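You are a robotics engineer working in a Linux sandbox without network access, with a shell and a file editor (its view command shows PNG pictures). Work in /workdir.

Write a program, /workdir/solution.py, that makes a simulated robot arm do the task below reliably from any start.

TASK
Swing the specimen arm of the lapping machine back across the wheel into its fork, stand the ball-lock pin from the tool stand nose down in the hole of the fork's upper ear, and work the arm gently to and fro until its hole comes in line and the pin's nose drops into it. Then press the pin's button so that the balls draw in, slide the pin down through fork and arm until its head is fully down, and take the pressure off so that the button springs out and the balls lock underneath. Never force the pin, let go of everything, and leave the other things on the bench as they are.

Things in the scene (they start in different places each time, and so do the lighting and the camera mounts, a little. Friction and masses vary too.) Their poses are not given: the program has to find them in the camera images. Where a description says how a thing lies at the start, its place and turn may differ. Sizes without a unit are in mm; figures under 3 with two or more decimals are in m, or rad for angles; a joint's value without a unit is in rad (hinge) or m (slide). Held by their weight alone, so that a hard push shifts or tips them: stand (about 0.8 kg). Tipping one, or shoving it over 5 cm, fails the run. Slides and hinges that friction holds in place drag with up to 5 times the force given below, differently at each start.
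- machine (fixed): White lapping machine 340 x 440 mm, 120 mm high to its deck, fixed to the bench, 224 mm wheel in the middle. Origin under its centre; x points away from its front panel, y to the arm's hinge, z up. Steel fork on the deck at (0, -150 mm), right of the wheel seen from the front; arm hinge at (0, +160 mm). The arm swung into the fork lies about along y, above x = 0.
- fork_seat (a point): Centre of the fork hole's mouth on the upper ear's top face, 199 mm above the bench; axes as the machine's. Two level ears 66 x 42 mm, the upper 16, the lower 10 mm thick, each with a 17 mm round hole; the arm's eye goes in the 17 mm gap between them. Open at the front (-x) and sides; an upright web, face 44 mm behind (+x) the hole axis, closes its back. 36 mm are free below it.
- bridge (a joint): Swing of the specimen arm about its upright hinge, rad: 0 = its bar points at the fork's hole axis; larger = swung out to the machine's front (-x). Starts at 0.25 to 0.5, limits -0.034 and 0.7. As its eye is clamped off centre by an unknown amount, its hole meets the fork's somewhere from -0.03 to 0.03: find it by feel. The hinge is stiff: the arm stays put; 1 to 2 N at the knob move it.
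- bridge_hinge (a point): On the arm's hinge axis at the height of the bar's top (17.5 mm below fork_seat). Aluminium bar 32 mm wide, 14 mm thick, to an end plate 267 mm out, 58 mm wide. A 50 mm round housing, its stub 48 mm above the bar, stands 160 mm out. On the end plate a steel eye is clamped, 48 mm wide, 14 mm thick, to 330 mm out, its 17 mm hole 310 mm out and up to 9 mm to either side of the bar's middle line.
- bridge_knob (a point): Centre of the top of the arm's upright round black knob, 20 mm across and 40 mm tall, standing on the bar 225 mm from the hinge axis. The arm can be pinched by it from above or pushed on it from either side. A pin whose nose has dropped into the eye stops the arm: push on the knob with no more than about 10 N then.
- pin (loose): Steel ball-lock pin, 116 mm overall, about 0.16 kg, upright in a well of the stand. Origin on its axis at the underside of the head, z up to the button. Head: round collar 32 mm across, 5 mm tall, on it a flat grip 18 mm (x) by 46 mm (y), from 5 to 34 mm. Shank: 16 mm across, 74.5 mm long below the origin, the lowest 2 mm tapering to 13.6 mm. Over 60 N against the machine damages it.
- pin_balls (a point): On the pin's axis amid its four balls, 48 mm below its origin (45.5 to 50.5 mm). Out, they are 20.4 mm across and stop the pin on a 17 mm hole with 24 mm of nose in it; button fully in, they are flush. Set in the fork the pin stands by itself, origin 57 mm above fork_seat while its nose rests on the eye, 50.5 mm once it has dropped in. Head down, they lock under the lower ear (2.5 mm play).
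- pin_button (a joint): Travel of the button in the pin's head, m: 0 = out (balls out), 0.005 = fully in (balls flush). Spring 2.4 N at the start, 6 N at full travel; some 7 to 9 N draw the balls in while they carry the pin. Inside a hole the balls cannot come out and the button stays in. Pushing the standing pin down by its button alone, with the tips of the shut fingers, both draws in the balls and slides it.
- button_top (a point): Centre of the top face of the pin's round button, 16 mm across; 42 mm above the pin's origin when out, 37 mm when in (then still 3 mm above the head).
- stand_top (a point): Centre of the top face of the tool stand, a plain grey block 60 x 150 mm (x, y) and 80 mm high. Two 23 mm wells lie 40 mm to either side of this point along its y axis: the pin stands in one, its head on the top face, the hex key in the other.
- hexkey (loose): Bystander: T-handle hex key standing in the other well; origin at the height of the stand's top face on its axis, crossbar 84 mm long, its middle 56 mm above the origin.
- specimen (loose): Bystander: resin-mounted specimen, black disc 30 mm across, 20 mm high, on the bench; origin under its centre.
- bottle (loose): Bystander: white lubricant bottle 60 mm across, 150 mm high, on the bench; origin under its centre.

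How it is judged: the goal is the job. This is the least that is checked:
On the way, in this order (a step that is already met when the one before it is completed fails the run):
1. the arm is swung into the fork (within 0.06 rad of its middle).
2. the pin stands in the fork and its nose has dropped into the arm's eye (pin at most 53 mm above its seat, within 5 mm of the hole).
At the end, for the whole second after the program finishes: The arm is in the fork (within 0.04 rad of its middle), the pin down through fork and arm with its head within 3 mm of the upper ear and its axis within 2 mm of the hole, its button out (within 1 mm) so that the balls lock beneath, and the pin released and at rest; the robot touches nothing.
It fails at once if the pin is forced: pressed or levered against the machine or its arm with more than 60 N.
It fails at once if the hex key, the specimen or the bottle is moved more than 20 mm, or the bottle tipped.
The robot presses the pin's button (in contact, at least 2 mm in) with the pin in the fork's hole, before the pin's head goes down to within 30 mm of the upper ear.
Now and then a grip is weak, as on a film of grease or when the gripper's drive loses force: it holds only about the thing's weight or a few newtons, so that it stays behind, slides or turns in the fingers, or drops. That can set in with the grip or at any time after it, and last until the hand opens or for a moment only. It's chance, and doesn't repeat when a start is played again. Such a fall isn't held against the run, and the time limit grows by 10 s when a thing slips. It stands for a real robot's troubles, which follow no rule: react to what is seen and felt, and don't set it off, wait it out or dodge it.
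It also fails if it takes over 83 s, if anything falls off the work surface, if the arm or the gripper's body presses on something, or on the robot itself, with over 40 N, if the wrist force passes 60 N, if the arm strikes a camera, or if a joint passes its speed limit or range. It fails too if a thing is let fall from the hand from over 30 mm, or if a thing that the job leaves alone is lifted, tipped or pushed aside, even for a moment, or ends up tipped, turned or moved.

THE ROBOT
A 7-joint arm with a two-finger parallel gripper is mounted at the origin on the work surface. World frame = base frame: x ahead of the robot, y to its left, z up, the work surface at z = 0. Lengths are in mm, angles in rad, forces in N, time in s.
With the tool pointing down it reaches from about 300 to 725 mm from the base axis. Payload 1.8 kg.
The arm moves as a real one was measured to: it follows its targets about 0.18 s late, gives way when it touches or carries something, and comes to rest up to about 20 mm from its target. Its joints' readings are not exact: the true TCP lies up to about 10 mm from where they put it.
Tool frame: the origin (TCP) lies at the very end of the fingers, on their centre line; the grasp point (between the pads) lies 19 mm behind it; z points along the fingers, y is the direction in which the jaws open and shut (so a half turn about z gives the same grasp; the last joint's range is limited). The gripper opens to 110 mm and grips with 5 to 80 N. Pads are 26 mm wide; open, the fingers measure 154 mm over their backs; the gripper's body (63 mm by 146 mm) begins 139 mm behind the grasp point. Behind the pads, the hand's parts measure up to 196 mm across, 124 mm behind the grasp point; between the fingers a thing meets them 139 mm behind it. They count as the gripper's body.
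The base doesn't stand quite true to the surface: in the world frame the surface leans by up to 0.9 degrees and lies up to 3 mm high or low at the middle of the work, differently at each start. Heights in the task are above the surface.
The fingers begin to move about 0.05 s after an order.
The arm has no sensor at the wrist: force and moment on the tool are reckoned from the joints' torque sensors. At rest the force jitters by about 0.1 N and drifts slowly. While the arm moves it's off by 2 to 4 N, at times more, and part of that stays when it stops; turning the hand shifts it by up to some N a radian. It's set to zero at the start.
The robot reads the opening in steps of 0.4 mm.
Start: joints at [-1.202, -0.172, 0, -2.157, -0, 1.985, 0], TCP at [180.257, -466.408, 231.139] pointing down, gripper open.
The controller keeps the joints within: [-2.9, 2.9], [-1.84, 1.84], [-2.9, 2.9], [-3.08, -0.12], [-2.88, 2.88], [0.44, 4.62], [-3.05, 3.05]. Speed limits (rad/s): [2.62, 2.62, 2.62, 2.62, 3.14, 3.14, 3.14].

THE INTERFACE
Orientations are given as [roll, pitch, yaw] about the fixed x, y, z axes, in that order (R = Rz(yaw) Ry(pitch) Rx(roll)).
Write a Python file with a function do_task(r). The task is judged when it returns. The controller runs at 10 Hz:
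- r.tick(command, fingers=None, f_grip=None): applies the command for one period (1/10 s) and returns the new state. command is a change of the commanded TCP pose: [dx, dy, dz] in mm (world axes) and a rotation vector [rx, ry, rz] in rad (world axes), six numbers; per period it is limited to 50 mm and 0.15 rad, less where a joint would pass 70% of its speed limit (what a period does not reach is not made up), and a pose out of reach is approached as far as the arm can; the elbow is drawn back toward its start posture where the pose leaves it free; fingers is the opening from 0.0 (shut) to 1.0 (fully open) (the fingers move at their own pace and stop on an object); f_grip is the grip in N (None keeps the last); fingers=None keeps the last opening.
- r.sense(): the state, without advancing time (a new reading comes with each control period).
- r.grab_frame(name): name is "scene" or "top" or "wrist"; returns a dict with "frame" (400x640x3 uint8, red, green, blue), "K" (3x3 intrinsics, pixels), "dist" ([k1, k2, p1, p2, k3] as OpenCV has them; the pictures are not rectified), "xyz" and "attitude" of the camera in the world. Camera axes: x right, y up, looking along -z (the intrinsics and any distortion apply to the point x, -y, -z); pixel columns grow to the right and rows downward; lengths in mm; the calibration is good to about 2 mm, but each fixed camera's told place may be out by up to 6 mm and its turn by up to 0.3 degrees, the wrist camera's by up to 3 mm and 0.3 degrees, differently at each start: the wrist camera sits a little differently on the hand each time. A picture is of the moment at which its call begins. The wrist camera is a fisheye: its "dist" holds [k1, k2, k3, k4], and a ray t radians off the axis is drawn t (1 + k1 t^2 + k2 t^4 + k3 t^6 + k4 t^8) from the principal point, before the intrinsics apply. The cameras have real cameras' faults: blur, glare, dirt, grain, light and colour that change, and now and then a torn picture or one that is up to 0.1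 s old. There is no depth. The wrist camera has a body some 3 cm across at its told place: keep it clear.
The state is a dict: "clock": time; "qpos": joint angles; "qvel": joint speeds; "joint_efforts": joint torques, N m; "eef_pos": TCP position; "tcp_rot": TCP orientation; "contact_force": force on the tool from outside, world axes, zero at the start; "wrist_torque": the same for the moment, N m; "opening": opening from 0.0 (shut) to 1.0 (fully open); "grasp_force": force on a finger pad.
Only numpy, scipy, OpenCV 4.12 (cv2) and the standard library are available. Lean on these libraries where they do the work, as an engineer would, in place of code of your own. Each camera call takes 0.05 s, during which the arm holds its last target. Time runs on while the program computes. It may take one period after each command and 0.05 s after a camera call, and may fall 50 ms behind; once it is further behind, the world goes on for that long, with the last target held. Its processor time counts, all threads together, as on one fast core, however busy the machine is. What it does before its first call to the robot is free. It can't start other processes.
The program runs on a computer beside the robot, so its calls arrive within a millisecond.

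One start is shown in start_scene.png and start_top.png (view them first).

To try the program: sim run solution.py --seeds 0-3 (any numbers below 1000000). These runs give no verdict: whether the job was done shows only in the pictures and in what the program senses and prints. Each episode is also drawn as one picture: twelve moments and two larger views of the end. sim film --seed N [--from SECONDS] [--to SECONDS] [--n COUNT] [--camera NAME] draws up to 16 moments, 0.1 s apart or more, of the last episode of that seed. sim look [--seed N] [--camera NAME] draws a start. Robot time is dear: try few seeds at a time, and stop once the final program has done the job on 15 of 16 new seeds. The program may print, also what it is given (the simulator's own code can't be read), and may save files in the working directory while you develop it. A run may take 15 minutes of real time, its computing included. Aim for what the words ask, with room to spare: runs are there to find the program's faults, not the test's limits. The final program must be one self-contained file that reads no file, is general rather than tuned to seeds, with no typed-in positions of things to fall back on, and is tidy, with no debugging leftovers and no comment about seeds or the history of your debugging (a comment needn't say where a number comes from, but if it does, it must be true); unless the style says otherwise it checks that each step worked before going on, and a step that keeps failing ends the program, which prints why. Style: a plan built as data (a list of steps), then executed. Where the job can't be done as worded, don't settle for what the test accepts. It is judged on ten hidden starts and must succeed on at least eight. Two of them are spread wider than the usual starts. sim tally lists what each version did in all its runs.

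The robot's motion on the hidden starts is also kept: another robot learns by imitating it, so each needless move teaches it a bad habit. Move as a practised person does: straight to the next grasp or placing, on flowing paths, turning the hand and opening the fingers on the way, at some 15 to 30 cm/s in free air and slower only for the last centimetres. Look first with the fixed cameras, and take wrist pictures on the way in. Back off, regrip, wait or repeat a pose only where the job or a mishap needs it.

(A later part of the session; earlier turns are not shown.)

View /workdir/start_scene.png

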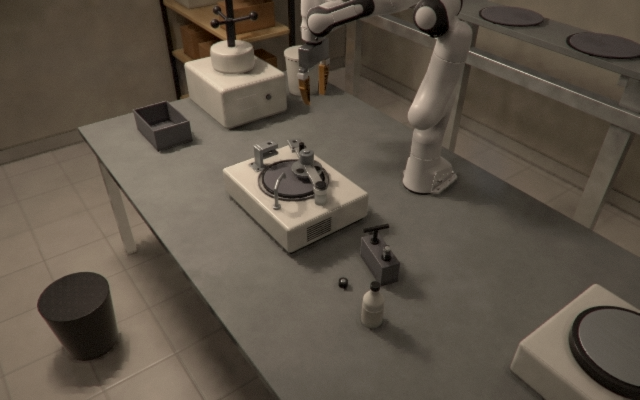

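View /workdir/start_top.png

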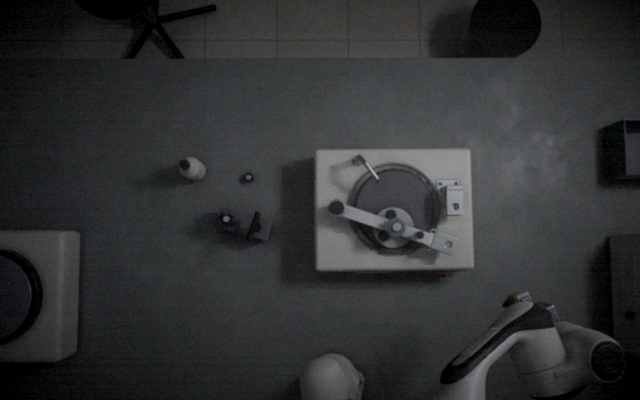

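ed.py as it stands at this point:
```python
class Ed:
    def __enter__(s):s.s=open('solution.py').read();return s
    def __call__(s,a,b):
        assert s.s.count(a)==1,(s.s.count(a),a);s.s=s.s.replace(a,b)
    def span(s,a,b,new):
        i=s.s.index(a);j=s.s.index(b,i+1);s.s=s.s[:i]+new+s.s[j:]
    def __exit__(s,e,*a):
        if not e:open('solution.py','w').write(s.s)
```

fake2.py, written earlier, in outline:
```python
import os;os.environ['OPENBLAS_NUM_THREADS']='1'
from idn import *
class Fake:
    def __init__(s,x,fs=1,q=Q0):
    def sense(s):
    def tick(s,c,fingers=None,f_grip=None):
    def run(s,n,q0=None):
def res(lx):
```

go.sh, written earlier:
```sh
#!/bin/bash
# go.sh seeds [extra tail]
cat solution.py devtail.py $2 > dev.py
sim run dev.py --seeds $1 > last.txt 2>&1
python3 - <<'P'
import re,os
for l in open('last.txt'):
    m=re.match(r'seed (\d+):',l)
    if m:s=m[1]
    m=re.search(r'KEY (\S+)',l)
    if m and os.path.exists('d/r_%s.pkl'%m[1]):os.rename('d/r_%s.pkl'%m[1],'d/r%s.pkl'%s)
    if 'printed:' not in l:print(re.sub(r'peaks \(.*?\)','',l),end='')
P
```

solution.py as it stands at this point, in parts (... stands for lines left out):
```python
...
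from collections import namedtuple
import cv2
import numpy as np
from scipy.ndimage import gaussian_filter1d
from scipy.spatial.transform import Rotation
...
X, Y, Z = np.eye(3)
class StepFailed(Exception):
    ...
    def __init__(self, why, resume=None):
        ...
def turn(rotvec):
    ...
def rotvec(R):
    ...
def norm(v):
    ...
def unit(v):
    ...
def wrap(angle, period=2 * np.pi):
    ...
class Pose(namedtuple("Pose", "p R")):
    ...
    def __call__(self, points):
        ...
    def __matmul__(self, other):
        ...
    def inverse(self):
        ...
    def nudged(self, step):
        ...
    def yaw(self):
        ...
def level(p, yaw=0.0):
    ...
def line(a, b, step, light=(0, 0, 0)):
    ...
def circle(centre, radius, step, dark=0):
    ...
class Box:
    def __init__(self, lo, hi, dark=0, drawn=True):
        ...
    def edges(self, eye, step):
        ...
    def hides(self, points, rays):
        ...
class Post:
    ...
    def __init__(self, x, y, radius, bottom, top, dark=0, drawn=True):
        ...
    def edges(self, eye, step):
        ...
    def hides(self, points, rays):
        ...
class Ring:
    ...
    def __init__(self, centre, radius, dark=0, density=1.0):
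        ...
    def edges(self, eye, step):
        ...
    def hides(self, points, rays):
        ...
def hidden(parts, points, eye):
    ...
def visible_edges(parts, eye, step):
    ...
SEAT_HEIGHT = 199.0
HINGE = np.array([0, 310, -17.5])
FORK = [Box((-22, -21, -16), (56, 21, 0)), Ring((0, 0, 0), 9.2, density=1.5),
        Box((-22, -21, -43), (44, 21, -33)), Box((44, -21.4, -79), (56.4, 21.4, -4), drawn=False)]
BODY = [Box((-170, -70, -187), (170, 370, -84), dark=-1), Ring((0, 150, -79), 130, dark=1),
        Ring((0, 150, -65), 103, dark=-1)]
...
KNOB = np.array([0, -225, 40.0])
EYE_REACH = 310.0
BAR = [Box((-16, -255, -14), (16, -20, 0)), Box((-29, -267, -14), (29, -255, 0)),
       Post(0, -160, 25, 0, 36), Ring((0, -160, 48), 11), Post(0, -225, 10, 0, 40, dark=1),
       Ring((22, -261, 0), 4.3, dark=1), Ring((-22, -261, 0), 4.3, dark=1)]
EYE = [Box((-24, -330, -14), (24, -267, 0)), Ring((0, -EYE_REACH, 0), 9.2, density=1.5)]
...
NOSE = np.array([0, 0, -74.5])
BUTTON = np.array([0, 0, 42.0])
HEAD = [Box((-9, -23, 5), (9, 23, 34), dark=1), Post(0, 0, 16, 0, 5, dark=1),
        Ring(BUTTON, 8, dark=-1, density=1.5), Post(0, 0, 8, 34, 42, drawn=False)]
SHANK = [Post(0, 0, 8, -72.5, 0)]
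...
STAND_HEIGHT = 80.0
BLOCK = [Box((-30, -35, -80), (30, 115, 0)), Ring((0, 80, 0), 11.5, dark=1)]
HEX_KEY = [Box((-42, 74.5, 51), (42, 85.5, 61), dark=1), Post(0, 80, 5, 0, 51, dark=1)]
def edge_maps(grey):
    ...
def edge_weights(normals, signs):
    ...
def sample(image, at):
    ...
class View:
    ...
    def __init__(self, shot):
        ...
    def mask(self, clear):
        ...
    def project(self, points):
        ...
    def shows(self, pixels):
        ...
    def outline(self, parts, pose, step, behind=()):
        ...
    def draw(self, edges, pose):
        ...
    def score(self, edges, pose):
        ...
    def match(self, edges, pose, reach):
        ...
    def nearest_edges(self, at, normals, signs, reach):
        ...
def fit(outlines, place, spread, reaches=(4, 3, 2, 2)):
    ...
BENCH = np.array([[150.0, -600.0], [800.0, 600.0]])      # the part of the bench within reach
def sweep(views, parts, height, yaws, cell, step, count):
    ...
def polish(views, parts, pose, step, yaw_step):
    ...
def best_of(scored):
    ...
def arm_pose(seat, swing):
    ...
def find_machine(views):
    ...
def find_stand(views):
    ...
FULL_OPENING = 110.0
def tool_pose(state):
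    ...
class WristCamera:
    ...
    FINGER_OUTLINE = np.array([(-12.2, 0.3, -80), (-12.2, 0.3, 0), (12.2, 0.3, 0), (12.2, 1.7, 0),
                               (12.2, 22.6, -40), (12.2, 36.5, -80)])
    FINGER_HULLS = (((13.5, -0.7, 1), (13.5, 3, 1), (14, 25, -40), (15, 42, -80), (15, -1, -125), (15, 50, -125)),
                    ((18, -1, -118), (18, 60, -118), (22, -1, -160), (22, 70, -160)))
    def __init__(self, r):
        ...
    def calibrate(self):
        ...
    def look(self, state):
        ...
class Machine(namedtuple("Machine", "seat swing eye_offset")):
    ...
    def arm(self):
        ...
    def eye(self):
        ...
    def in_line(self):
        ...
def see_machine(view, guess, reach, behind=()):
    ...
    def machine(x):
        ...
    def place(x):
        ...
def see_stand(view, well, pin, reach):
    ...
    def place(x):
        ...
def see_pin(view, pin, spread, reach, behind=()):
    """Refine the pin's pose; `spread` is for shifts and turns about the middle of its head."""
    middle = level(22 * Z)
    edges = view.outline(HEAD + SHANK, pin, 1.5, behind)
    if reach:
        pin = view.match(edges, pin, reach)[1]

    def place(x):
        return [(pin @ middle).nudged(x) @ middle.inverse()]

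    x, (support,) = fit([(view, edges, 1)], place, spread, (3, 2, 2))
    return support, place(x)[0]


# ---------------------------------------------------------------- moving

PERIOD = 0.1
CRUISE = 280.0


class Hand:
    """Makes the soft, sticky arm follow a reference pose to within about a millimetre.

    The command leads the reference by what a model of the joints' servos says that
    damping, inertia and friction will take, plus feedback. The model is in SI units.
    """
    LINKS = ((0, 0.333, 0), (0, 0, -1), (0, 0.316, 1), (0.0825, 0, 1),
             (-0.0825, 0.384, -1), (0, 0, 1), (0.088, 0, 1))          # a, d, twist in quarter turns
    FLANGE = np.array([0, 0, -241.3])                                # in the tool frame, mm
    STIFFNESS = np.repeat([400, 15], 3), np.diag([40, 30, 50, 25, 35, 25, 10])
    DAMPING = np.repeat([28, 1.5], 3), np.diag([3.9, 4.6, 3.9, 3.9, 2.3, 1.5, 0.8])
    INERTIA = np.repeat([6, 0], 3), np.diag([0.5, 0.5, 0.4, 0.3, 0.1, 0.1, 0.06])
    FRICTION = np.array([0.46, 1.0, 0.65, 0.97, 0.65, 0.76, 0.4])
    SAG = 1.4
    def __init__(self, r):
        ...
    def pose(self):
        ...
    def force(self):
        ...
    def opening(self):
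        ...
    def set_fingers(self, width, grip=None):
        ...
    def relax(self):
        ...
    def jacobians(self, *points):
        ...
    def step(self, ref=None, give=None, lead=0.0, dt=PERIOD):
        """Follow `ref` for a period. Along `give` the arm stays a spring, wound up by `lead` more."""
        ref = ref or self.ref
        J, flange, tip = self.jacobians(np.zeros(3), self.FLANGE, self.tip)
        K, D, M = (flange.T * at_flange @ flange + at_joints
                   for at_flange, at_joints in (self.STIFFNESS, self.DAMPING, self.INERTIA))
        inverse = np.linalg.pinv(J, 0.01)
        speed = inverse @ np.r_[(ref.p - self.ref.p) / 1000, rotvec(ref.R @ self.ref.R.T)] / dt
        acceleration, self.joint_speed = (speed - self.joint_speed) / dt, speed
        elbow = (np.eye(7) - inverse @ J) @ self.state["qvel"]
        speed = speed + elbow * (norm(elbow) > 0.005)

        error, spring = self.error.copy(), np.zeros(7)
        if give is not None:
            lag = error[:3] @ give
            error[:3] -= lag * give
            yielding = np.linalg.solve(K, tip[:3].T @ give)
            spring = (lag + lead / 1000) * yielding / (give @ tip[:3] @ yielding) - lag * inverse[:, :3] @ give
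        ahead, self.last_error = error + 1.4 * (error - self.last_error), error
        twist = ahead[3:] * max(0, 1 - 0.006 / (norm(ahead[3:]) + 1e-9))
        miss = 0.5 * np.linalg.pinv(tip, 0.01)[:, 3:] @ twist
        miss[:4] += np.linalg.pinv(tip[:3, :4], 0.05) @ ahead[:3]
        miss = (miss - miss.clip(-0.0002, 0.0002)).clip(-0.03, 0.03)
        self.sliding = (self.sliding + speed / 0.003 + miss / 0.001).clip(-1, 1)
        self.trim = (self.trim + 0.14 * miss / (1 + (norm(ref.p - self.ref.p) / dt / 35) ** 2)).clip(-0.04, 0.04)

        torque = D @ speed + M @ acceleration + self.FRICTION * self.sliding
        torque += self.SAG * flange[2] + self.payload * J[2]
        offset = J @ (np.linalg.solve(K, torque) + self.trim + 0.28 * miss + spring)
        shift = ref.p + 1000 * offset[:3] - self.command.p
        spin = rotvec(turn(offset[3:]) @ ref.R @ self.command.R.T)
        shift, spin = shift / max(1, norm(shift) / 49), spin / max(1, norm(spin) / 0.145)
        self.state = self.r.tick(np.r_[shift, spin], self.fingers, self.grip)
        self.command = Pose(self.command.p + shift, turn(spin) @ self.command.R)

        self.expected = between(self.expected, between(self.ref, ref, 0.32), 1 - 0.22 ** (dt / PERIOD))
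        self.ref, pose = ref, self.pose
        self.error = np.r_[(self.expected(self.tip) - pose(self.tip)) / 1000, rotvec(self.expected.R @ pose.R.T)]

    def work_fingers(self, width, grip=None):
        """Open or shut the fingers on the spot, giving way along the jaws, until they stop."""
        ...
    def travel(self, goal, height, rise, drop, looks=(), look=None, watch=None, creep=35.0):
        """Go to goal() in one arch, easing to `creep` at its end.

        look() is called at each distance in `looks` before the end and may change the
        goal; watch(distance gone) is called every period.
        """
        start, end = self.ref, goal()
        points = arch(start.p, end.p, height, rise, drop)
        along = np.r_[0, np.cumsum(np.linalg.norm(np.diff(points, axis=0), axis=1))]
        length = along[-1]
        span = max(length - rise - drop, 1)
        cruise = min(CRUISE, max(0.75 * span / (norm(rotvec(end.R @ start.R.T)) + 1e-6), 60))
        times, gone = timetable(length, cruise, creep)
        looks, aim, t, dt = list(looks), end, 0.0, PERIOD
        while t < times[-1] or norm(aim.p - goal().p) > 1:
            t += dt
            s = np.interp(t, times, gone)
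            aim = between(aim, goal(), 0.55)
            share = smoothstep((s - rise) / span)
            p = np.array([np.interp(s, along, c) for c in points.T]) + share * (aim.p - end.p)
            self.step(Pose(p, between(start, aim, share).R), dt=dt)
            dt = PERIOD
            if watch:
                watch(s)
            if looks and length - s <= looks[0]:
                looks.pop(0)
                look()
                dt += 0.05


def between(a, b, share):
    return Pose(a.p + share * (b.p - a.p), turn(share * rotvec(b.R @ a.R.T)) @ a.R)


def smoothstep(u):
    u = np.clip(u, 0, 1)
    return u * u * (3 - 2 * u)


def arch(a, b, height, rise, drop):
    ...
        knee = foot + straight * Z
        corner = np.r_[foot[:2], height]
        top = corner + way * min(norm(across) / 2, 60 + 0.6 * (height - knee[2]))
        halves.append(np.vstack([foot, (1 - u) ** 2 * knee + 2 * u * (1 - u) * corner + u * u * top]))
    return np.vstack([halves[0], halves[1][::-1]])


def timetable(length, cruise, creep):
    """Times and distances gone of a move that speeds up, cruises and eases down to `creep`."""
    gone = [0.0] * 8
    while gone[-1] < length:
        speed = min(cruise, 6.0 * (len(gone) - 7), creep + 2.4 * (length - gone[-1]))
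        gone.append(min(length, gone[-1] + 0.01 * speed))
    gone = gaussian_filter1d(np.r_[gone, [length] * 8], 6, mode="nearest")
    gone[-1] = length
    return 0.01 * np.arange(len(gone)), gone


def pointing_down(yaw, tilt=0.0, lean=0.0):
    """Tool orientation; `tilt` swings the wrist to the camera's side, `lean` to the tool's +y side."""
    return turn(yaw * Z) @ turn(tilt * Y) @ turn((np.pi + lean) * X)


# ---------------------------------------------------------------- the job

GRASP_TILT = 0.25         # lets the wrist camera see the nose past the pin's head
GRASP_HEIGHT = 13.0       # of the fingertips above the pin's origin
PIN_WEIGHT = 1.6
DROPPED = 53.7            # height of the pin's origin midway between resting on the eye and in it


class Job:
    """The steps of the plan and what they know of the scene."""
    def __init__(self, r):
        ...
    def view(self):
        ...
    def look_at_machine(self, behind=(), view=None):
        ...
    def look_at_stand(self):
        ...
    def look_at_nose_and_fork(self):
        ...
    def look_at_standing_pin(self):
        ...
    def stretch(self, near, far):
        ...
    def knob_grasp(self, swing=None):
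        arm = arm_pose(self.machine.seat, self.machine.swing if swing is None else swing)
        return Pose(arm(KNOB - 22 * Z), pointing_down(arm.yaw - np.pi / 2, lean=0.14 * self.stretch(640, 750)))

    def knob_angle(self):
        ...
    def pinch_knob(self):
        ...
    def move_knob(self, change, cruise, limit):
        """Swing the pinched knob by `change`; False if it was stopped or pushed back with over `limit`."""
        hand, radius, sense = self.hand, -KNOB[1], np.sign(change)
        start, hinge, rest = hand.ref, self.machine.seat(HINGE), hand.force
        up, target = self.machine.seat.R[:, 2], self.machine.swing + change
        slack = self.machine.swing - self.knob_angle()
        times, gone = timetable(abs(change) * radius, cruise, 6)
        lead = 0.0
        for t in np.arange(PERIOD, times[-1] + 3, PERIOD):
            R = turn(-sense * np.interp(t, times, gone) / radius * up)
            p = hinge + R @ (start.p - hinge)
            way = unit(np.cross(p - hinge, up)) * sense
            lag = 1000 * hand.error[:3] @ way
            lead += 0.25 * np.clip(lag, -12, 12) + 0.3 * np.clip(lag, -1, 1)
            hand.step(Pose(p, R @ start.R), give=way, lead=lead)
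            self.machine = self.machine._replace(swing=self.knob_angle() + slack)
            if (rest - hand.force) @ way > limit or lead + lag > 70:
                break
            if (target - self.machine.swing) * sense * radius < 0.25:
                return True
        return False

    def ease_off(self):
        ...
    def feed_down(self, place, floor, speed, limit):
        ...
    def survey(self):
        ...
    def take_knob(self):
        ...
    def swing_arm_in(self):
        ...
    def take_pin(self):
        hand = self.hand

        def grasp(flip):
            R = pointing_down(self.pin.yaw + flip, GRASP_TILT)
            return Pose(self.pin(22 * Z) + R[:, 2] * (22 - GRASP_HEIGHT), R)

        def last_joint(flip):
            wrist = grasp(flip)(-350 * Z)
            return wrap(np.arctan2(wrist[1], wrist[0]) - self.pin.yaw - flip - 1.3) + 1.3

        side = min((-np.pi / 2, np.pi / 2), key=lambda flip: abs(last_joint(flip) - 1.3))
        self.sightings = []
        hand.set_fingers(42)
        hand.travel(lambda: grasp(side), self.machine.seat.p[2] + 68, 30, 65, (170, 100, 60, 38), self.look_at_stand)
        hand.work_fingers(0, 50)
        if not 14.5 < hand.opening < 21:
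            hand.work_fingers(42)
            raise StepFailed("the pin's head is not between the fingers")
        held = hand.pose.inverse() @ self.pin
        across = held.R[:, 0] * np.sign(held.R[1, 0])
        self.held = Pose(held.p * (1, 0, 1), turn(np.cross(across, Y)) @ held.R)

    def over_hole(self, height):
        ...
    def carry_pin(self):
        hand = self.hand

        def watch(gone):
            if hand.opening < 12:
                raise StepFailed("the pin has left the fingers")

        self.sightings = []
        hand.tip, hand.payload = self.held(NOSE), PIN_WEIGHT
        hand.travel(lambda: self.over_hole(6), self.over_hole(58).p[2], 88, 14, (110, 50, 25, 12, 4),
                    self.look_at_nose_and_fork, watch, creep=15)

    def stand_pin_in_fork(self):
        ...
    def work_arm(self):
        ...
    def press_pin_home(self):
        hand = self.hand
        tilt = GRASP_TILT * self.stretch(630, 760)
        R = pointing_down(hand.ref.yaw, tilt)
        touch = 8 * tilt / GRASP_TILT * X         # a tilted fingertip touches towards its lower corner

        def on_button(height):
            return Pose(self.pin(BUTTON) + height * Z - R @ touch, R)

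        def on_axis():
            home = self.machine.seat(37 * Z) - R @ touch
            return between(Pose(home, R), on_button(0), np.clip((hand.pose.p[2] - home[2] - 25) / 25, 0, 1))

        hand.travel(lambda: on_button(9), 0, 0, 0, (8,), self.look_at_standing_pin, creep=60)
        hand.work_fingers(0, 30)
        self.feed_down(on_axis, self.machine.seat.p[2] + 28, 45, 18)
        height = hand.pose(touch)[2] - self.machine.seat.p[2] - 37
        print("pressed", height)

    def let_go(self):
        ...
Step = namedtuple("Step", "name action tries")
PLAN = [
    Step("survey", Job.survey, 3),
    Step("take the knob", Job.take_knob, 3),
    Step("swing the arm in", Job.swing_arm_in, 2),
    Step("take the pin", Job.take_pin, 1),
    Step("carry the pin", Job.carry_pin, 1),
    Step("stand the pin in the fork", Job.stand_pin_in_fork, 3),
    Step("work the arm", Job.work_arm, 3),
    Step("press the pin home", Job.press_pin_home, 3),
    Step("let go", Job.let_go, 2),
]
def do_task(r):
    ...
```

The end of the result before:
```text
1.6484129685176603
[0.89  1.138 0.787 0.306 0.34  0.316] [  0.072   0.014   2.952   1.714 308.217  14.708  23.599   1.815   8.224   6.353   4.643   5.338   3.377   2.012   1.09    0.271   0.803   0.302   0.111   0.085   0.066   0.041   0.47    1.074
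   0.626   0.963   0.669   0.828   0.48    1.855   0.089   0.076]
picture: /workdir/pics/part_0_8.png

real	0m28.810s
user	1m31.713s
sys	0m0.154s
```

```bash
cd /workdir; python3 - <<'E'
from ed import Ed
with Ed() as e:
    e.span("def timetable","def pointing_down",'''def timetable(length, cruise, creep):
    """Distance gone, every 0.01 s, on a move that speeds up, cruises and eases down to `creep`."""
    gone = [0.0]
    while gone[-1] < length:
        speed = min(cruise, 6.0 * len(gone), creep + 2.2 * (length - gone[-1]))
        gone.append(min(length, gone[-1] + 0.01 * speed))
    gone = np.pad(gone, 14, mode="edge")
    return 0.01 * np.arange(len(gone)), gone


def eased(samples):
    """Round off the corners of a motion sampled every 0.01 s, keeping its ends."""
    smooth = gaussian_filter1d(samples, 9, axis=0, mode="nearest")
    return smooth + np.linspace(samples[0] - smooth[0], samples[-1] - smooth[-1], len(samples))


''')
    e.span("        looks, aim, t, dt = list","            dt = PERIOD\n",'''        path = eased(np.array([np.interp(gone, along, c) for c in points.T]).T)
        shares = eased(smoothstep((gone - rise) / span))
        looks, wish, aim, t, dt = list(looks), end, end, 0.0, PERIOD
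        while t < times[-1] or norm(aim.p - goal().p) > 1:
            t += dt
            s, share, *p = (np.interp(t, times, c) for c in (gone, shares, *path.T))
            wish = between(wish, goal(), 0.55)
            aim = between(aim, wish, 0.6)
            self.step(Pose(p + share * (aim.p - end.p), between(start, aim, share).R), dt=dt)
''')
    e("        lead = 0.0\n","        gone, lead = eased(gone), 0.0\n")
E
cat > tune2.py <<'E'
from fake2 import *
XM=np.load('d/x.npy')
src=open('solution.py').read()
subs=[("error + 1.4 *","error + P[0] *"),("1 - 0.006 /","1 - P[1] /"),("miss = 0.5 * np","miss = P[2] * np"),("miss.clip(-0.0002, 0.0002)","miss.clip(-P[3], P[3])"),("speed / 0.003 + miss / 0.001","speed / P[4] + miss / P[5]"),("0.14 * miss","P[6] * miss"),("dt / 35","dt / P[7]"),("D @ speed + M @ acceleration + self.FRICTION","P[8]*D @ speed + P[9]*M @ acceleration + P[10]*self.FRICTION"),("0.28 * miss","P[11] * miss"),("ref, 0.32), 1 - 0.22 **","ref, P[12]), 1 - P[13] **"),("[400, 15]","[320, 15]"),("np.repeat([28, 1.5], 3), np.diag([3.9, 4.6, 3.9, 3.9, 2.3, 1.5, 0.8])","np.repeat([24, 1.8], 3), np.diag([7, 6.3, 5, 5.3, 3.4, 2, 1.1])"),("np.repeat([6, 0], 3), np.diag([0.5, 0.5, 0.4, 0.3, 0.1, 0.1, 0.06])","np.repeat([4.5, 0], 3), np.diag([0.3, 0.8, 0.3, 0.1, 0.07, 0.04, 0.04])")]
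for a,b in subs:assert src.count(a)==1,a;src=src.replace(a,b)
S={};exec(src,S);Pose,pd=S['Pose'],S['pointing_down']
P0=np.array([1.4,.006,.5,.0002,.003,.001,.14,35,.8,1,1,.28,.32,.22])
def trial(P,seed,show=False):
    S['P']=P;rng=np.random.default_rng(seed);np.random.seed(seed);x=XM*np.exp(rng.normal(size=32)*.06)
    r=Fake(x,rng.uniform(.85,1.15,7));h=S['Hand'](r);log=[];tk=r.tick
    def tick(c,f,g):s=tk(c);log.append((c[:3],h.ref.p,kin(r.q)[2][:3]@r.v*1000));return s
    r.tick=tick;E=[];W=[];st=h.step
    def step(*a,**k):st(*a,**k);d=np.linalg.norm(h.ref.p-g[0].p);E.append(h.error*[1e3,1e3,700,60,60,30]);W.append(.02+w/(1+(d/25)**2))
    h.step=step;f=np.array([rng.uniform(490,680),-220,0]);ex=S['smoothstep']((np.linalg.norm(f)-540)/200)
    def look():r.run(5);g[0]=Pose(g[0].p+rng.normal(size=3)*sg.pop(0),g[0].R)
    g=[Pose(f+[-80,100,200],pd(-1.9))];sg=[5,1,.7];w=.3;h.travel(lambda:g[0],271,0,38,(130,75,40),look);h.step();h.step();h.relax()
    g=[Pose(np.array([rng.uniform(380,540),330,93]),pd(-1.5,.25))];sg=[5,1,.7];h.travel(lambda:g[0],267,30,65,(170,90,40),look);h.step();h.step();h.relax()
    h.tip=np.array([20,0,84.]);h.payload=r.pay=1.6;w=1
    g=[Pose(f+[0,0,292],pd(-1.6-1.4*ex,.25))];sg=[2,.7,.3,.2];h.travel(lambda:g[0],345,88,14,(100,35,14,5),look,creep=15)
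    for i in range(4):h.step(g[0])
    for i in range(5):h.step(Pose(h.ref.p-[0,0,2.5],h.ref.R),give=np.array([0,0,-1.]))
    h.relax();h.step();h.step();h.tip=np.zeros(3);h.payload=r.pay=0;w=.3
    g=[Pose(h.ref.p+[0,0,38],pd(-1.6-1.4*ex,.25*ex))];h.travel(lambda:g[0],0,0,0,creep=60);h.step();h.step()
    for i in range(8):h.step(Pose(h.ref.p-[0,0,min(4.5,1.5*i+1.5)],h.ref.R),give=np.array([0,0,-1.]))
    E=np.array(E);W=np.array(W);C=np.array([l[0] for l in log]);V=np.array([l[2] for l in log])
    if show:print(np.c_[E[:,:3],W,V][W>.1])
    parts=np.array([(W*(E**2).sum(1)).sum()/W.sum(),.005*(np.diff(C,axis=0)**2).sum(1).mean(),.0005*(np.diff(V,2,axis=0)**2).sum(1).mean()])
    return parts
def cost(x):return np.mean([trial(np.exp(x),i).sum() for i in range(4)])
if __name__=='__main__':
    from multiprocessing import Pool
    m=np.log(P0);sd=np.array([.5,.4,.5,.4,.7,.7,.4,.5,.15,.3,.1,.6,.4,.3]);print(trial(P0,0))
    with Pool(4) as P:
        for g in range(16):
            X=m+sd*np.random.randn(36,14);c=np.array(P.map(cost,X));b=X[np.argsort(c)[:7]];sd=.7*sd+.3*np.sqrt(((b-m)**2).mean(0));m=b.mean(0);print(round(c.min(),2),end=' ')
    print([float('%.3g'%v) for v in np.exp(m)]);print(trial(np.exp(m),11,1))
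E
time python3 tune2.py
```

View /workdir/pics/part_0_8.png

```text
[4.4  0.53 0.79]
5.17 4.89 5.01 4.61 4.61 4.52 4.31 4.27 4.16 4.22 4.19 4.11 4.06 3.99 4.07 3.99 [0.486, 0.00697, 0.212, 8.03e-05, 0.00154, 0.00154, 0.134, 53.7, 0.478, 0.674, 0.999, 0.246, 0.174, 0.308]
[[  -0.91    1.19   -2.49    0.12   83.26  107.46 -106.36]
 [  -0.31   -0.02    1.63    0.19   -0.18   23.54 -119.26]
 [   0.3     0.57    1.72    0.25    2.07    2.09 -101.1 ]
 [   0.4     1.62    1.82    0.29   -2.82   -7.96  -67.51]
 [   0.64    2.37    1.16    0.31   -4.41   -2.46  -46.69]
 [   0.86    2.33    0.52    0.32   -3.01    4.19  -34.46]
 [   1.02    1.69    0.24    0.32   -1.94    8.13  -22.03]
 [   1.11    0.9     0.19    0.32   -0.64    7.23   -8.75]
 [   1.08    0.39    0.09    0.32    0.83    3.68   -0.21]
 [   0.96    0.22   -0.04    0.32    0.95    0.78    0.03]
 [  -0.44    0.99    1.15    0.1    16.52   21.54 -192.39]
 [  -0.38    0.21    3.19    0.17   -0.53   14.87 -109.21]
 [   0.     -0.72    0.46    0.22    0.25   15.43  -90.22]
 [   0.48   -1.59   -0.57    0.28   -1.82    8.79  -77.32]
 [   0.99   -1.61   -0.71    0.31   -2.93   -2.39  -70.13]
 [   1.2    -0.9    -0.18    0.32    0.76   -7.6   -59.22]
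 [   1.04   -0.13    0.52    0.32    2.99   -5.88  -40.39]
 [   0.83    0.26    0.94    0.32   -1.65   -3.44  -15.9 ]
 [   0.91    0.48    0.84    0.32   -0.15   -0.29   -3.53]
 [   0.6     0.16    0.54    0.32    2.92    4.48    5.79]
 [   1.98   -2.31   -0.69    0.14   -3.59 -247.04  -20.42]
 [   1.49    2.13    0.21    0.22    2.74 -165.7   -28.9 ]
 [   0.55   -1.7    -0.51    0.3    10.6  -145.44  -36.36]
 [  -0.08   -2.32   -0.85    0.4     4.05 -105.27  -54.96]
 [  -0.43   -0.51    0.62    0.6    -4.54  -58.17  -61.84]
 [  -0.73   -0.53    0.02    0.73    2.21  -35.25  -63.02]
 [  -0.93   -0.73   -0.      0.85   -0.7    -9.51  -53.06]
 [  -1.11   -1.6     0.63    0.96   -0.7     1.88  -36.2 ]
 [  -1.38   -1.64    0.14    1.      2.25   -2.79  -33.5 ]
 [  -1.48   -1.11    0.51    1.02   -2.59   -2.95  -20.79]
 [  -1.26   -0.76    0.3     1.02   -2.48   -3.34  -16.6 ]
 [  -0.96   -0.56    0.37    1.02   -2.82   -0.76   -7.55]
 [  -0.7    -0.62    0.32    1.02   -2.1     1.17   -0.57]
 [  -0.56   -0.75    0.16    1.02   -1.17    1.08    2.3 ]
 [  -0.5    -0.79   -0.02    1.02   -0.95    0.      1.77]
 [  -0.42   -0.72   -0.09    1.02   -0.97   -1.2     0.44]
 [  -0.35   -0.54   -0.27    1.01   -0.22   -2.1    -2.21]
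 [  -0.46   -0.29   -0.62    0.98    0.01   -1.66  -22.67]
 [  -0.37   -0.22   -0.37    0.94   -1.22    0.04  -27.02]
 [  -0.15   -0.28   -0.21    0.88   -1.76    0.81  -25.77]
 [  -0.11   -0.31   -0.17    0.82    0.44    0.31  -24.91]
 [  -0.09   -0.01    1.71    0.9    -0.35    1.08  -21.68]
 [   0.     -0.24    2.09    0.9     0.7     1.07    2.65]
 [  -0.17   -0.23    0.96    0.11    2.36   -0.17   26.15]
 [  -0.06   -0.25   -0.57    0.12   -8.14    1.49   30.24]
 [   0.53    0.1    -1.11    0.15    3.99  -11.43   33.57]
 [   1.66    0.96    0.18    0.21   -6.79   -5.59   49.68]
 [   1.76    1.62    0.96    0.28    6.93    9.02   85.38]
 [   0.77   -0.07    0.17    0.31   13.87   27.44   98.38]
 [  -0.52   -2.73   -1.22    0.32   11.59   20.52   72.36]
 [  -1.31   -3.36   -2.04    0.32   -2.74   -8.05   33.05]
 [  -0.54   -1.53   -1.85    0.32   -8.99  -19.23    1.85]
 [   0.18   -0.22   -1.42    0.32   -5.04   -9.96   -2.49]
 [   0.38    0.24   -1.24    0.32   -0.25   -0.53   -1.64]
 [   0.45    0.22   -1.71    0.31    1.51   -0.81  -15.15]
 [   0.09    0.41   -1.55    0.29    2.39   -1.43  -38.1 ]
 [   0.03    0.48   -0.99    0.25   -1.39    0.11  -52.09]
 [   0.1     0.5    -0.36    0.22   -0.23   -0.27  -50.63]
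 [  -0.15    0.5    -0.05    0.19    3.5     0.91  -47.16]
 [  -0.63    0.34    0.04    0.16    4.3     2.4   -45.03]
 [  -0.96    0.09    0.02    0.14    1.41    2.34  -44.08]]
[2.89 0.32 0.49]

real	3m8.245s
user	12m11.196s
sys	0m0.253s
```

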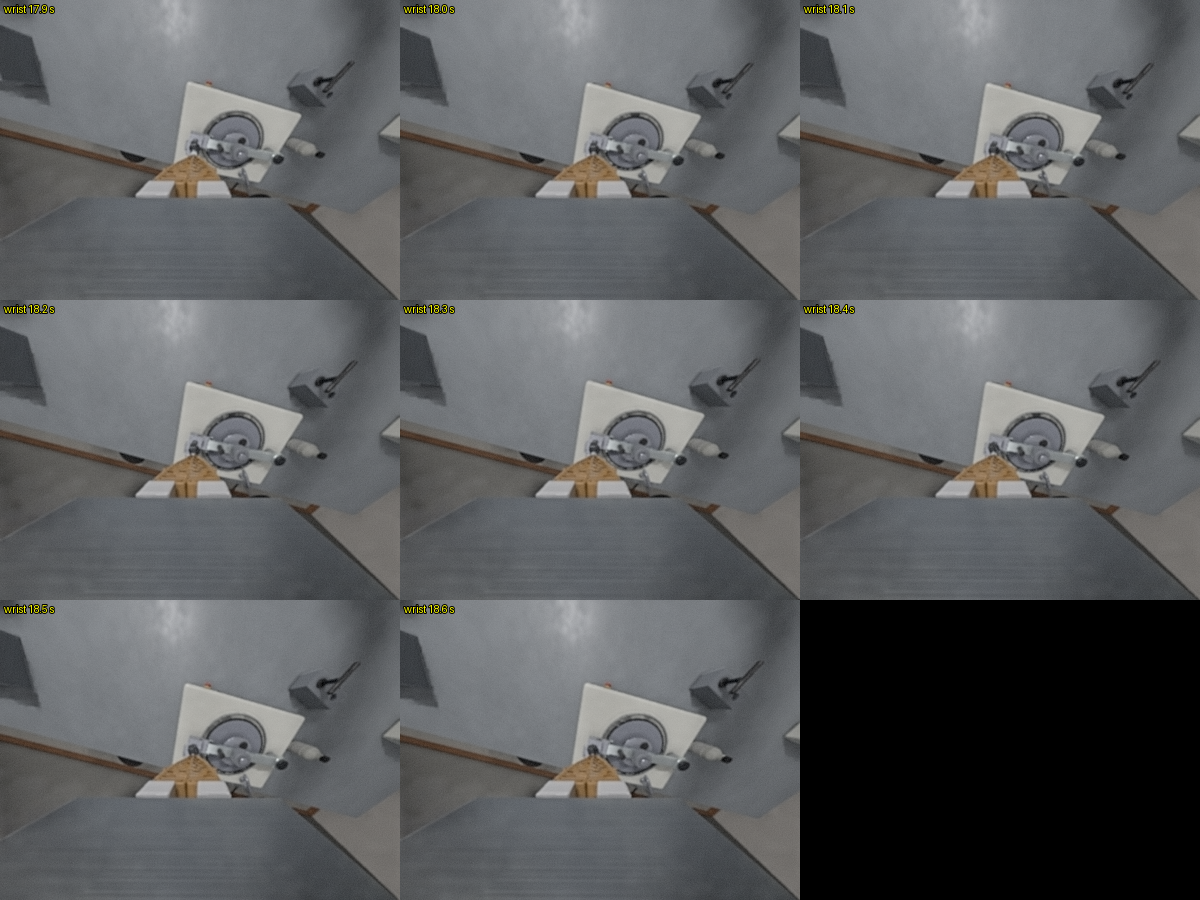

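```bash
cd /workdir; python3 - <<'E'
from ed import Ed
with Ed() as e:
    for a,b in [("error + 1.4 *","error + 0.7 *"),("1 - 0.006 /","1 - 0.007 /"),("miss = 0.5 * np","miss = 0.22 * np"),("miss.clip(-0.0002, 0.0002)","miss.clip(-0.0001, 0.0001)"),("speed / 0.003 + miss / 0.001","speed / 0.002 + miss / 0.0013"),("dt / 35","dt / 50"),("0.28 * miss","0.25 * miss"),("ref, 0.32), 1 - 0.22 **","ref, 0.18), 1 - 0.3 **"),("[400, 15]","[320, 15]"),("np.repeat([28, 1.5], 3), np.diag([3.9, 4.6, 3.9, 3.9, 2.3, 1.5, 0.8])","np.repeat([12, 0.9], 3), np.diag([3.4, 3.1, 2.4, 2.6, 1.7, 1.0, 0.55])"),("np.repeat([6, 0], 3), np.diag([0.5, 0.5, 0.4, 0.3, 0.1, 0.1, 0.06])","np.repeat([3, 0], 3), np.diag([0.2, 0.55, 0.2, 0.07, 0.05, 0.03, 0.03])")]:e(a,b)
    e("GRASP_HEIGHT = 13.0","GRASP_HEIGHT = 15.0")
    e("(170, 100, 60, 38)","(170, 85, 38)");e("(110, 50, 25, 12, 4)","(100, 35, 14, 5)")
    e("on_button(9), 0, 0, 0, (8,), self.look_at_standing_pin, creep=60","on_button(9), 0, 0, 0, (8,), self.look_at_standing_pin, creep=45")
E
./go.sh 0-7; for s in 0 1 2 3 4 5 6 7; do echo $s; python3 show.py f $s | cut -c1-100 | grep -v stand | awk 'NR>2&&NR!=8&&NR!=9&&NR!=10&&NR!=11'; done
```

```text
seed 0: ran (36.91 s, 0.51 s of it while the program computed)
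  : {'wrist_N': 20.37, 'joint_speed': 0.46}
    height 69.18077144564026
    stand the pin in the fork: the pin's nose does not enter the fork
    height 67.78548172450618
    stand the pin in the fork: the pin's nose does not enter the fork
    height 44.14051032439653
    pressed -2.743074394590252
    The pin is home and locked.
    KEY 380.982 survey@0.0 take@0.0 swing@4.1 take@15.7 carry@19.6 stand@24.0 stand@26.2 stand@28.3 work@31.0 press@31.0 let@34.5
seed 1: ran (34.03 s, 0.53 s of it while the program computed)
  : {'wrist_N': 17.44, 'joint_speed': 0.32}
    height 66.68221019469283
    stand the pin in the fork: the pin's nose does not enter the fork
    height 43.358251567179025
    pressed -0.6417716980120076
    The pin is home and locked.
    KEY 383.202 survey@0.0 take@0.0 swing@4.0 take@16.0 carry@19.5 stand@23.5 stand@25.9 work@28.2 press@28.2 let@31.6
seed 2: ran (23.99 s, 0.54 s of it while the program computed)
  : {'wrist_N': 18.73, 'joint_speed': 0.38}
    height 49.214527440328936
    pressed -0.7217539061879847
    The pin is home and locked.
    KEY 370.200 survey@0.0 take@0.0 swing@4.2 take@6.6 carry@11.0 stand@15.8 work@18.2 press@18.2 let@21.5
seed 3: ran (24.67 s, 0.52 s of it while the program computed)
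  : {'wrist_N': 18.32, 'joint_speed': 0.34}
    height 67.42204165560358
    stand the pin in the fork: the pin's nose does not enter the fork
    height 45.566682879100995
    pressed 2.683591269734393
    The pin is home and locked.
    KEY 363.333 survey@0.0 take@0.0 swing@3.8 take@5.9 carry@9.7 stand@14.0 stand@16.2 work@19.1 press@19.1 let@22.2
seed 4: ran (22.97 s, 0.53 s of it while the program computed)
  : {'wrist_N': 5.43, 'joint_speed': 0.37}
    height 66.23823654661976
    stand the pin in the fork: the pin's nose does not enter the fork
    height 66.32536744153182
    stand the pin in the fork: the pin's nose does not enter the fork
    height 66.04526431788045
    stand the pin in the fork: the pin's nose does not enter the fork
    Giving up: 'stand the pin in the fork' keeps failing.
    KEY 378.445 survey@0.0 take@0.0 swing@4.2 take@6.6 carry@10.6 stand@15.0 stand@17.1 stand@19.3
seed 5: ran (24.49 s, 0.54 s of it while the program computed)
  : {'wrist_N': 19.56, 'joint_speed': 0.37}
    height 66.95797064093509
    stand the pin in the fork: the pin's nose does not enter the fork
    height 43.36938903336127
    pressed -2.5044015812605096
    The pin is home and locked.
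    KEY 373.460 survey@0.0 take@0.0 swing@3.9 take@6.0 carry@9.7 stand@13.9 stand@16.1 work@18.7 press@18.7 let@22.0
seed 6: ran (24.54 s, 0.54 s of it while the program computed)
  : {'wrist_N': 5.93, 'joint_speed': 0.4}
    height 61.11010655046218
    pressed -13.380182567166202
    The pin is home and locked.
    KEY 417.448 survey@0.0 take@0.0 swing@3.9 take@8.4 carry@12.3 stand@16.8 work@18.7 press@18.7 let@22.1
seed 7: ran (22.62 s, 0.57 s of it while the program computed)
  : {'wrist_N': 20.46, 'joint_speed': 0.4}
    height 45.770269722719576
    pressed 0.34234811811805343
    The pin is home and locked.
    KEY 348.585 survey@0.0 take@0.0 swing@3.8 take@6.0 carry@9.9 stand@14.3 work@16.8 press@16.8 let@20.2
seed 0 drawn, picture: /workdir/pics/film_29_0.png
seed 1 drawn, picture: /workdir/pics/film_29_1.png
seed 2 drawn, picture: /workdir/pics/film_29_2.png
seed 3 drawn, picture: /workdir/pics/film_29_3.png
seed 4 drawn, picture: /workdir/pics/film_29_4.png
seed 5 drawn, picture: /workdir/pics/film_29_5.png
seed 6 drawn, picture: /workdir/pics/film_29_6.png
seed 7 drawn, picture: /workdir/pics/film_29_7.png
8 run
0
2.91 see_machine [ 635.7 -258.2  203.1] [-8.6 -1.3] [70 51 42 37] miss -130.70 off 9.10
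3.06 see_machine [ 634.2 -256.8  205.5] [-13.3  -3.3] [74 49 57 46] miss -130.39 off 7.02
4.11 see_machine [ 633.1 -255.6  206.3] [-17.9  -3.7] [76 44 51 46] miss -129.83 off 6.73
6.06 see_machine [ 633.1 -253.1  205.3] [-22.8  -4.9] [79 23 52 72] miss 1.91 off 6.81
8.31 see_machine [ 634.3 -253.3  202.8] [-23.9  -5.7] [71 51 60 86] miss -0.82 off 6.89
23.06 see_pin [ 629.3 -234.   327.4] [-0.5  2.1] [51] nose in tool [20.  -0.4 86.9]
23.06 see_machine [ 633.9 -256.9  204. ] [-27.   -3.6] [79 65 46 69] miss -0.37 off 6.03
23.41 see_pin [ 633.  -257.   303.1] [10.2  4.8] [58] nose in tool [20.3 -0.5 86.9]
23.41 see_machine [ 634.2 -256.2  203.8] [-27.7  -0.8] [57 61 45 76] miss -0.00 off 6.06
23.66 see_pin [ 634.2 -257.5  292.6] [7.6 0.8] [52] nose in tool [19.8 -0.5 87.2]
23.66 see_machine [ 633.9 -256.2  204.3] [-27.8   1.9] [57 67 47 75] miss -0.08 off 6.11
25.91 see_pin [ 634.3 -255.   279.6] [2.9 7.3] [57] nose in tool [20.  -0.7 87.3]
25.91 see_machine [ 632.7 -255.5  206.8] [-31.3   1.7] [49 71 45 75] miss 1.45 off 6.17
26.06 see_pin [ 634.2 -255.4  285.3] [4.1 7. ] [43] nose in tool [20.1 -0.6 87.4]
26.06 see_machine [ 633.8 -256.   204.8] [-28.6   2.9] [52 62 42 74] miss 0.12 off 6.20
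28.01 see_pin [ 634.8 -255.   278.4] [9.3 9.7] [57] nose in tool [20.9 -0.5 87.3]
28.01 see_machine [ 633.6 -255.9  205.1] [-29.6   2.5] [49 68 43 71] miss 0.34 off 6.24
28.16 see_pin [ 634.5 -255.3  284.4] [6.6 8. ] [51] nose in tool [20.6 -0.6 87.5]
28.16 see_machine [ 634.  -256.   204.7] [-27.5   2.6] [56 63 43 71] miss 0.02 off 6.28
31.61 see_pin [ 636.3 -255.6  248.2] [2.1 9.3] [69] nose in tool [ 14.   -4.5 114.9]
1
2.83 see_machine [ 639.6 -279.1  203.6] [-3.  -0.1] [77 40 42 55] miss -102.63 off -2.17
2.98 see_machine [ 638.7 -278.2  204.1] [-6.9  0.6] [64 37 56 66] miss -102.20 off -2.14
4.03 see_machine [ 638.2 -276.8  204.9] [-9.9 -1.8] [64 40 57 63] miss -102.12 off -2.38
5.97 see_machine [ 637.4 -275.1  205.4] [-16.5  -2.9] [86 25 50 72] miss 1.69 off -2.34
8.62 see_machine [ 638.9 -274.8  202.9] [-13.9  -5. ] [85 54 52 73] miss -1.52 off -2.31
22.57 see_pin [ 632.  -255.3  326.3] [12.3  3.6] [76] nose in tool [22.2 -0.6 86.9]
22.57 see_machine [ 639.5 -277.4  202.1] [-15.5   4.3] [77 59 47 50] miss -1.02 off -2.97
22.93 see_pin [ 637.9 -277.9  302.8] [12.5  4.9] [83] nose in tool [22.6 -0.5 86.8]
22.93 see_machine [ 639.7 -276.8  202.4] [-12.4   6.8] [86 65 49 66] miss -0.84 off -2.92
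23.18 see_pin [ 639.  -277.7  291.8] [12.7  2.9] [75] nose in tool [22.6 -0.4 86.9]
23.18 see_machine [ 639.8 -276.7  201.8] [-9.1  8.3] [77 64 51 70] miss -0.56 off -2.87
25.73 see_pin [ 640.8 -276.1  279.8] [2.2 5.8] [75] nose in tool [22.6 -0.5 86.9]
25.73 see_machine [ 639.9 -276.2  201.9] [-7.   8.8] [65 69 52 62] miss -0.81 off -2.82
25.88 see_pin [ 640.2 -276.5  283.9] [4.4 5.2] [80] nose in tool [22.7 -0.6 87. ]
25.88 see_machine [ 640.  -276.4  201.9] [-5.9  9.2] [75 69 52 65] miss -0.57 off -2.75
28.82 see_pin [ 644.3 -275.6  245. ] [13.6 20.5] [72] nose in tool [ 16.2  -5.3 114.9]
2
3.04 see_machine [ 645.4 -228.1  201.3] [-12.7  -2.2] [87 46 46 70] miss -117.65 off 4.35
3.29 see_machine [ 644.4 -226.   202.5] [-19.4   1.9] [76 26 62 82] miss -116.83 off 4.06
4.24 see_machine [ 643.6 -225.   203.6] [-21.4   0.6] [72 15 42 77] miss -115.79 off 4.21
6.39 see_machine [ 644.6 -223.4  201.4] [-25.5  -3.7] [94 26 50 74] miss -0.74 off 4.18
14.39 see_pin [ 605.3 -132.8  336.2] [-1.6  8. ] [47] nose in tool [21.2 -0.9 87.1]
15.19 see_machine [ 645.6 -225.9  199.8] [-23.6  -3. ] [63 68 49 78] miss -0.97 off 3.10
15.44 see_pin [ 644.6 -226.   287.7] [8.3 4.8] [44] nose in tool [20.  -0.4 87.7]
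15.44 see_machine [ 645.5 -225.7  200. ] [-23.2  -1.3] [57 69 50 79] miss -0.92 off 3.15
18.79 see_pin [ 645.5 -226.2  248.3] [-2.  14.5] [57] nose in tool [ 16.7  -4.8 115.5]
3
2.62 see_machine [ 499.8 -234.6  198.9] [-17.5  -3.3] [67 65 56 81] miss -85.08 off 0.07
2.77 see_machine [ 499.8 -233.7  198.3] [-22.5  -2.9] [74 64 65 77] miss -85.42 off -0.12
3.82 see_machine [ 498.7 -232.3  201.2] [-21.4   4.4] [76 37 52 79] miss -84.59 off -0.49
5.67 see_machine [ 498.9 -230.5  201.8] [-17.6   1.2] [70 21 55 66] miss 0.75 off -0.53
12.57 see_pin [ 480.1 -138.6  336.2] [-4.6 24.7] [74] nose in tool [22.5 -0.6 87.7]
13.27 see_machine [ 498.7 -233.2  194.8] [-18.9   5.4] [72 54 40 75] miss 1.88 off -1.35
13.52 see_pin [ 498.5 -234.9  291.4] [2.6 9.9] [69] nose in tool [23.1 -0.6 87.2]
13.52 see_machine [ 498.7 -232.8  194.8] [-20.3   5.9] [74 53 21 75] miss 1.85 off -1.33
15.77 see_pin [ 500.7 -233.   268.7] [-1.1 14.4] [69] nose in tool [23.7 -0.5 87. ]
15.77 see_machine [ 499.  -231.7  193. ] [-18.2   7.9] [68 62 30 77] miss 1.92 off -1.34
15.92 see_pin [ 500.3 -234.3  274.5] [ 0.6 24.6] [71] nose in tool [24.8 -0.4 86.6]
15.92 see_machine [ 498.9 -231.8  192.9] [-17.    8.7] [71 66 27 71] miss 1.99 off -1.33
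19.67 see_pin [ 499.7 -228.7  238.6] [-15.5  26.4] [72] nose in tool [ 10.3  -1.4 113.4]
4
2.92 see_machine [ 548.3 -143.4  206.4] [-4.9  0.5] [69 65 64 76] miss -123.97 off -2.15
3.17 see_machine [ 547.5 -141.9  206.9] [-7.5  6.8] [76 53 54 67] miss -123.83 off -1.99
4.22 see_machine [ 546.6 -140.1  208.8] [-14.    8.2] [71 41 51 74] miss -122.89 off -2.40
6.38 see_machine [ 547.2 -138.2  206.4] [-18.9   3.8] [81 39 50 46] miss -0.41 off -2.39
13.57 see_pin [541.3 -36.7 341.2] [-9.2 27.9] [60] nose in tool [22.5  0.5 86.4]
14.38 see_machine [ 546.4 -142.7  205.7] [-16.3   7.4] [68 57 24 66] miss -0.36 off -4.38
14.62 see_pin [ 546.  -143.   295.2] [2.6 9.5] [65] nose in tool [23.   0.3 86.5]
14.62 see_machine [ 546.5 -142.7  205.7] [-15.8   7.7] [68 62 31 60] miss -0.39 off -4.36
16.98 see_pin [ 548.  -142.2  282.6] [-4.8  7.6] [61] nose in tool [22.8  0.1 86.7]
16.98 see_machine [ 546.5 -142.   205.2] [-14.7  11. ] [75 58 17 63] miss -0.29 off -4.34
17.12 see_pin [ 547.3 -142.8  286.9] [-2.7  8.1] [60] nose in tool [23.   0.2 86.8]
17.12 see_machine [ 546.5 -142.3  205.4] [-15.   10.4] [71 58 33 64] miss -0.28 off -4.33
19.18 see_pin [ 547.9 -142.1  281.4] [-0.2 13.7] [67] nose in tool [23.5  0.2 86.8]
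19.18 see_machine [ 546.5 -142.1  205.3] [-14.4  10.9] [75 58 28 63] miss -0.21 off -4.31
19.32 see_pin [ 547.2 -142.9  285.9] [-0.7 12.5] [62] nose in tool [23.4  0.2 87. ]
19.32 see_machine [ 546.5 -142.2  205.2] [-14.4  11. ] [69 59 34 59] miss -0.23 off -4.29
21.48 see_pin [ 548.  -141.2  281. ] [-1.7  1.8] [69] nose in tool [22.9  0.1 87.2]
21.48 see_machine [ 546.4 -142.   204.9] [-13.6  11.6] [72 59 36 61] miss -0.21 off -4.28
21.62 see_pin [ 546.9 -143.4  285.6] [-1.7  0.4] [66] nose in tool [22.8  0.2 87.4]
21.62 see_machine [ 546.5 -142.1  205.2] [-13.7  11. ] [67 56 40 61] miss -0.17 off -4.27
5
2.74 see_machine [ 586.8 -304.9  198.4] [-10.3  -4.4] [69 45 50 73] miss -83.41 off -2.39
2.89 see_machine [ 586.1 -304.   199.8] [-18.5   0.1] [80 34 55 68] miss -82.73 off -1.94
3.94 see_machine [ 585.7 -302.2  200.7] [-21.7   2.5] [76 26 49 78] miss -82.13 off -2.41
5.79 see_machine [ 586.2 -300.8  200.9] [-28.4   1.9] [87 26 48 63] miss 0.42 off -2.41
12.49 see_pin [ 574.8 -213.6  334.1] [ 8.1 18.4] [63] nose in tool [22.1 -0.7 86.4]
13.19 see_machine [ 586.  -303.1  198.7] [-27.5  -3. ] [49 70 45 74] miss -0.58 off -4.35
13.44 see_pin [ 585.  -302.9  290.2] [12.   7.7] [63] nose in tool [22.6 -0.8 86.6]
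13.44 see_machine [ 585.6 -303.1  198.9] [-27.   -2.9] [55 71 49 73] miss -0.21 off -4.29
15.79 see_pin [ 586.4 -302.2  272.5] [15.4 14.7] [55] nose in tool [24.2 -0.7 86.3]
15.79 see_machine [ 585.7 -303.   199.2] [-26.2  -2.3] [54 73 49 69] miss -0.20 off -4.24
15.94 see_pin [ 586.2 -302.4  278.9] [14.6 10.8] [50] nose in tool [23.9 -0.4 86.4]
15.94 see_machine [ 585.7 -303.1  199. ] [-25.4  -2.9] [56 74 48 76] miss -0.17 off -4.18
19.29 see_pin [ 588.8 -303.   242. ] [ 6.2 11.7] [61] nose in tool [ 11.7  -6.9 115.4]
6
2.74 see_machine [ 581.4 -251.1  206.1] [-5.7  0.4] [75 43 41 27] miss -147.28 off 2.12
2.89 see_machine [ 580.1 -250.   207.9] [-8.8  2.9] [61 28 51 48] miss -146.37 off 2.03
3.94 see_machine [ 580.1 -248.5  208.3] [-7.5  4.2] [67 32 39 52] miss -146.08 off 2.60
5.89 see_machine [ 580.7 -245.9  207.2] [-11.4   1.3] [76 15 50 52] miss 1.19 off 2.61
8.14 see_machine [ 580.5 -245.8  207. ] [-16.3  -1.6] [74 36 50 47] miss 0.63 off 2.64
16.14 see_pin [ 577.6 -250.3  305.6] [23.7 21.7] [65] nose in tool [22.7 -0.  88.3]
16.14 see_machine [ 579.  -249.3  207.6] [-19.9   5.4] [34 54 35 67] miss 0.25 off 2.92
16.39 see_pin [ 579.2 -250.5  296.8] [15.4 13.2] [68] nose in tool [22.9  0.1 88.3]
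16.39 see_machine [ 578.7 -249.2  207.6] [-22.1   5. ] [43 55 33 65] miss 0.39 off 2.90
19.34 see_pin [ 571.8 -249.4  268.7] [ 2.3 -2.3] [7] nose in tool [ 15.4   2.  115.6]
7
2.58 see_machine [ 555.5 -347.6  200.9] [-7.7 -0.7] [69 60 62 73] miss -92.40 off 8.16
2.73 see_machine [ 554.9 -346.9  201.5] [-11.9   1.3] [81 52 68 75] miss -92.31 off 8.11
3.77 see_machine [ 554.8 -345.5  202. ] [-12.8   2.1] [70 35 61 66] miss -92.14 off 7.53
5.72 see_machine [ 555.6 -343.8  201.5] [-9.  -3.8] [90 21 65 80] miss -0.12 off 7.51
12.93 see_pin [ 535.2 -246.1  336.4] [-6.1 -1.7] [66] nose in tool [19.5 -0.2 87. ]
13.72 see_machine [ 556.7 -344.6  197.6] [-11.9 -12.4] [52 37 57 57] miss 1.90 off 9.04
13.97 see_pin [ 555.  -347.   288.1] [10.8  4. ] [70] nose in tool [20.  -0.3 87.2]
13.97 see_machine [ 556.4 -344.7  198.4] [-12.  -10.8] [53 43 58 52] miss 2.00 off 9.05
17.43 see_pin [ 557.1 -345.4  243.7] [ 5.5 12.6] [68] nose in tool [ 11.6  -5.7 115.6]
```

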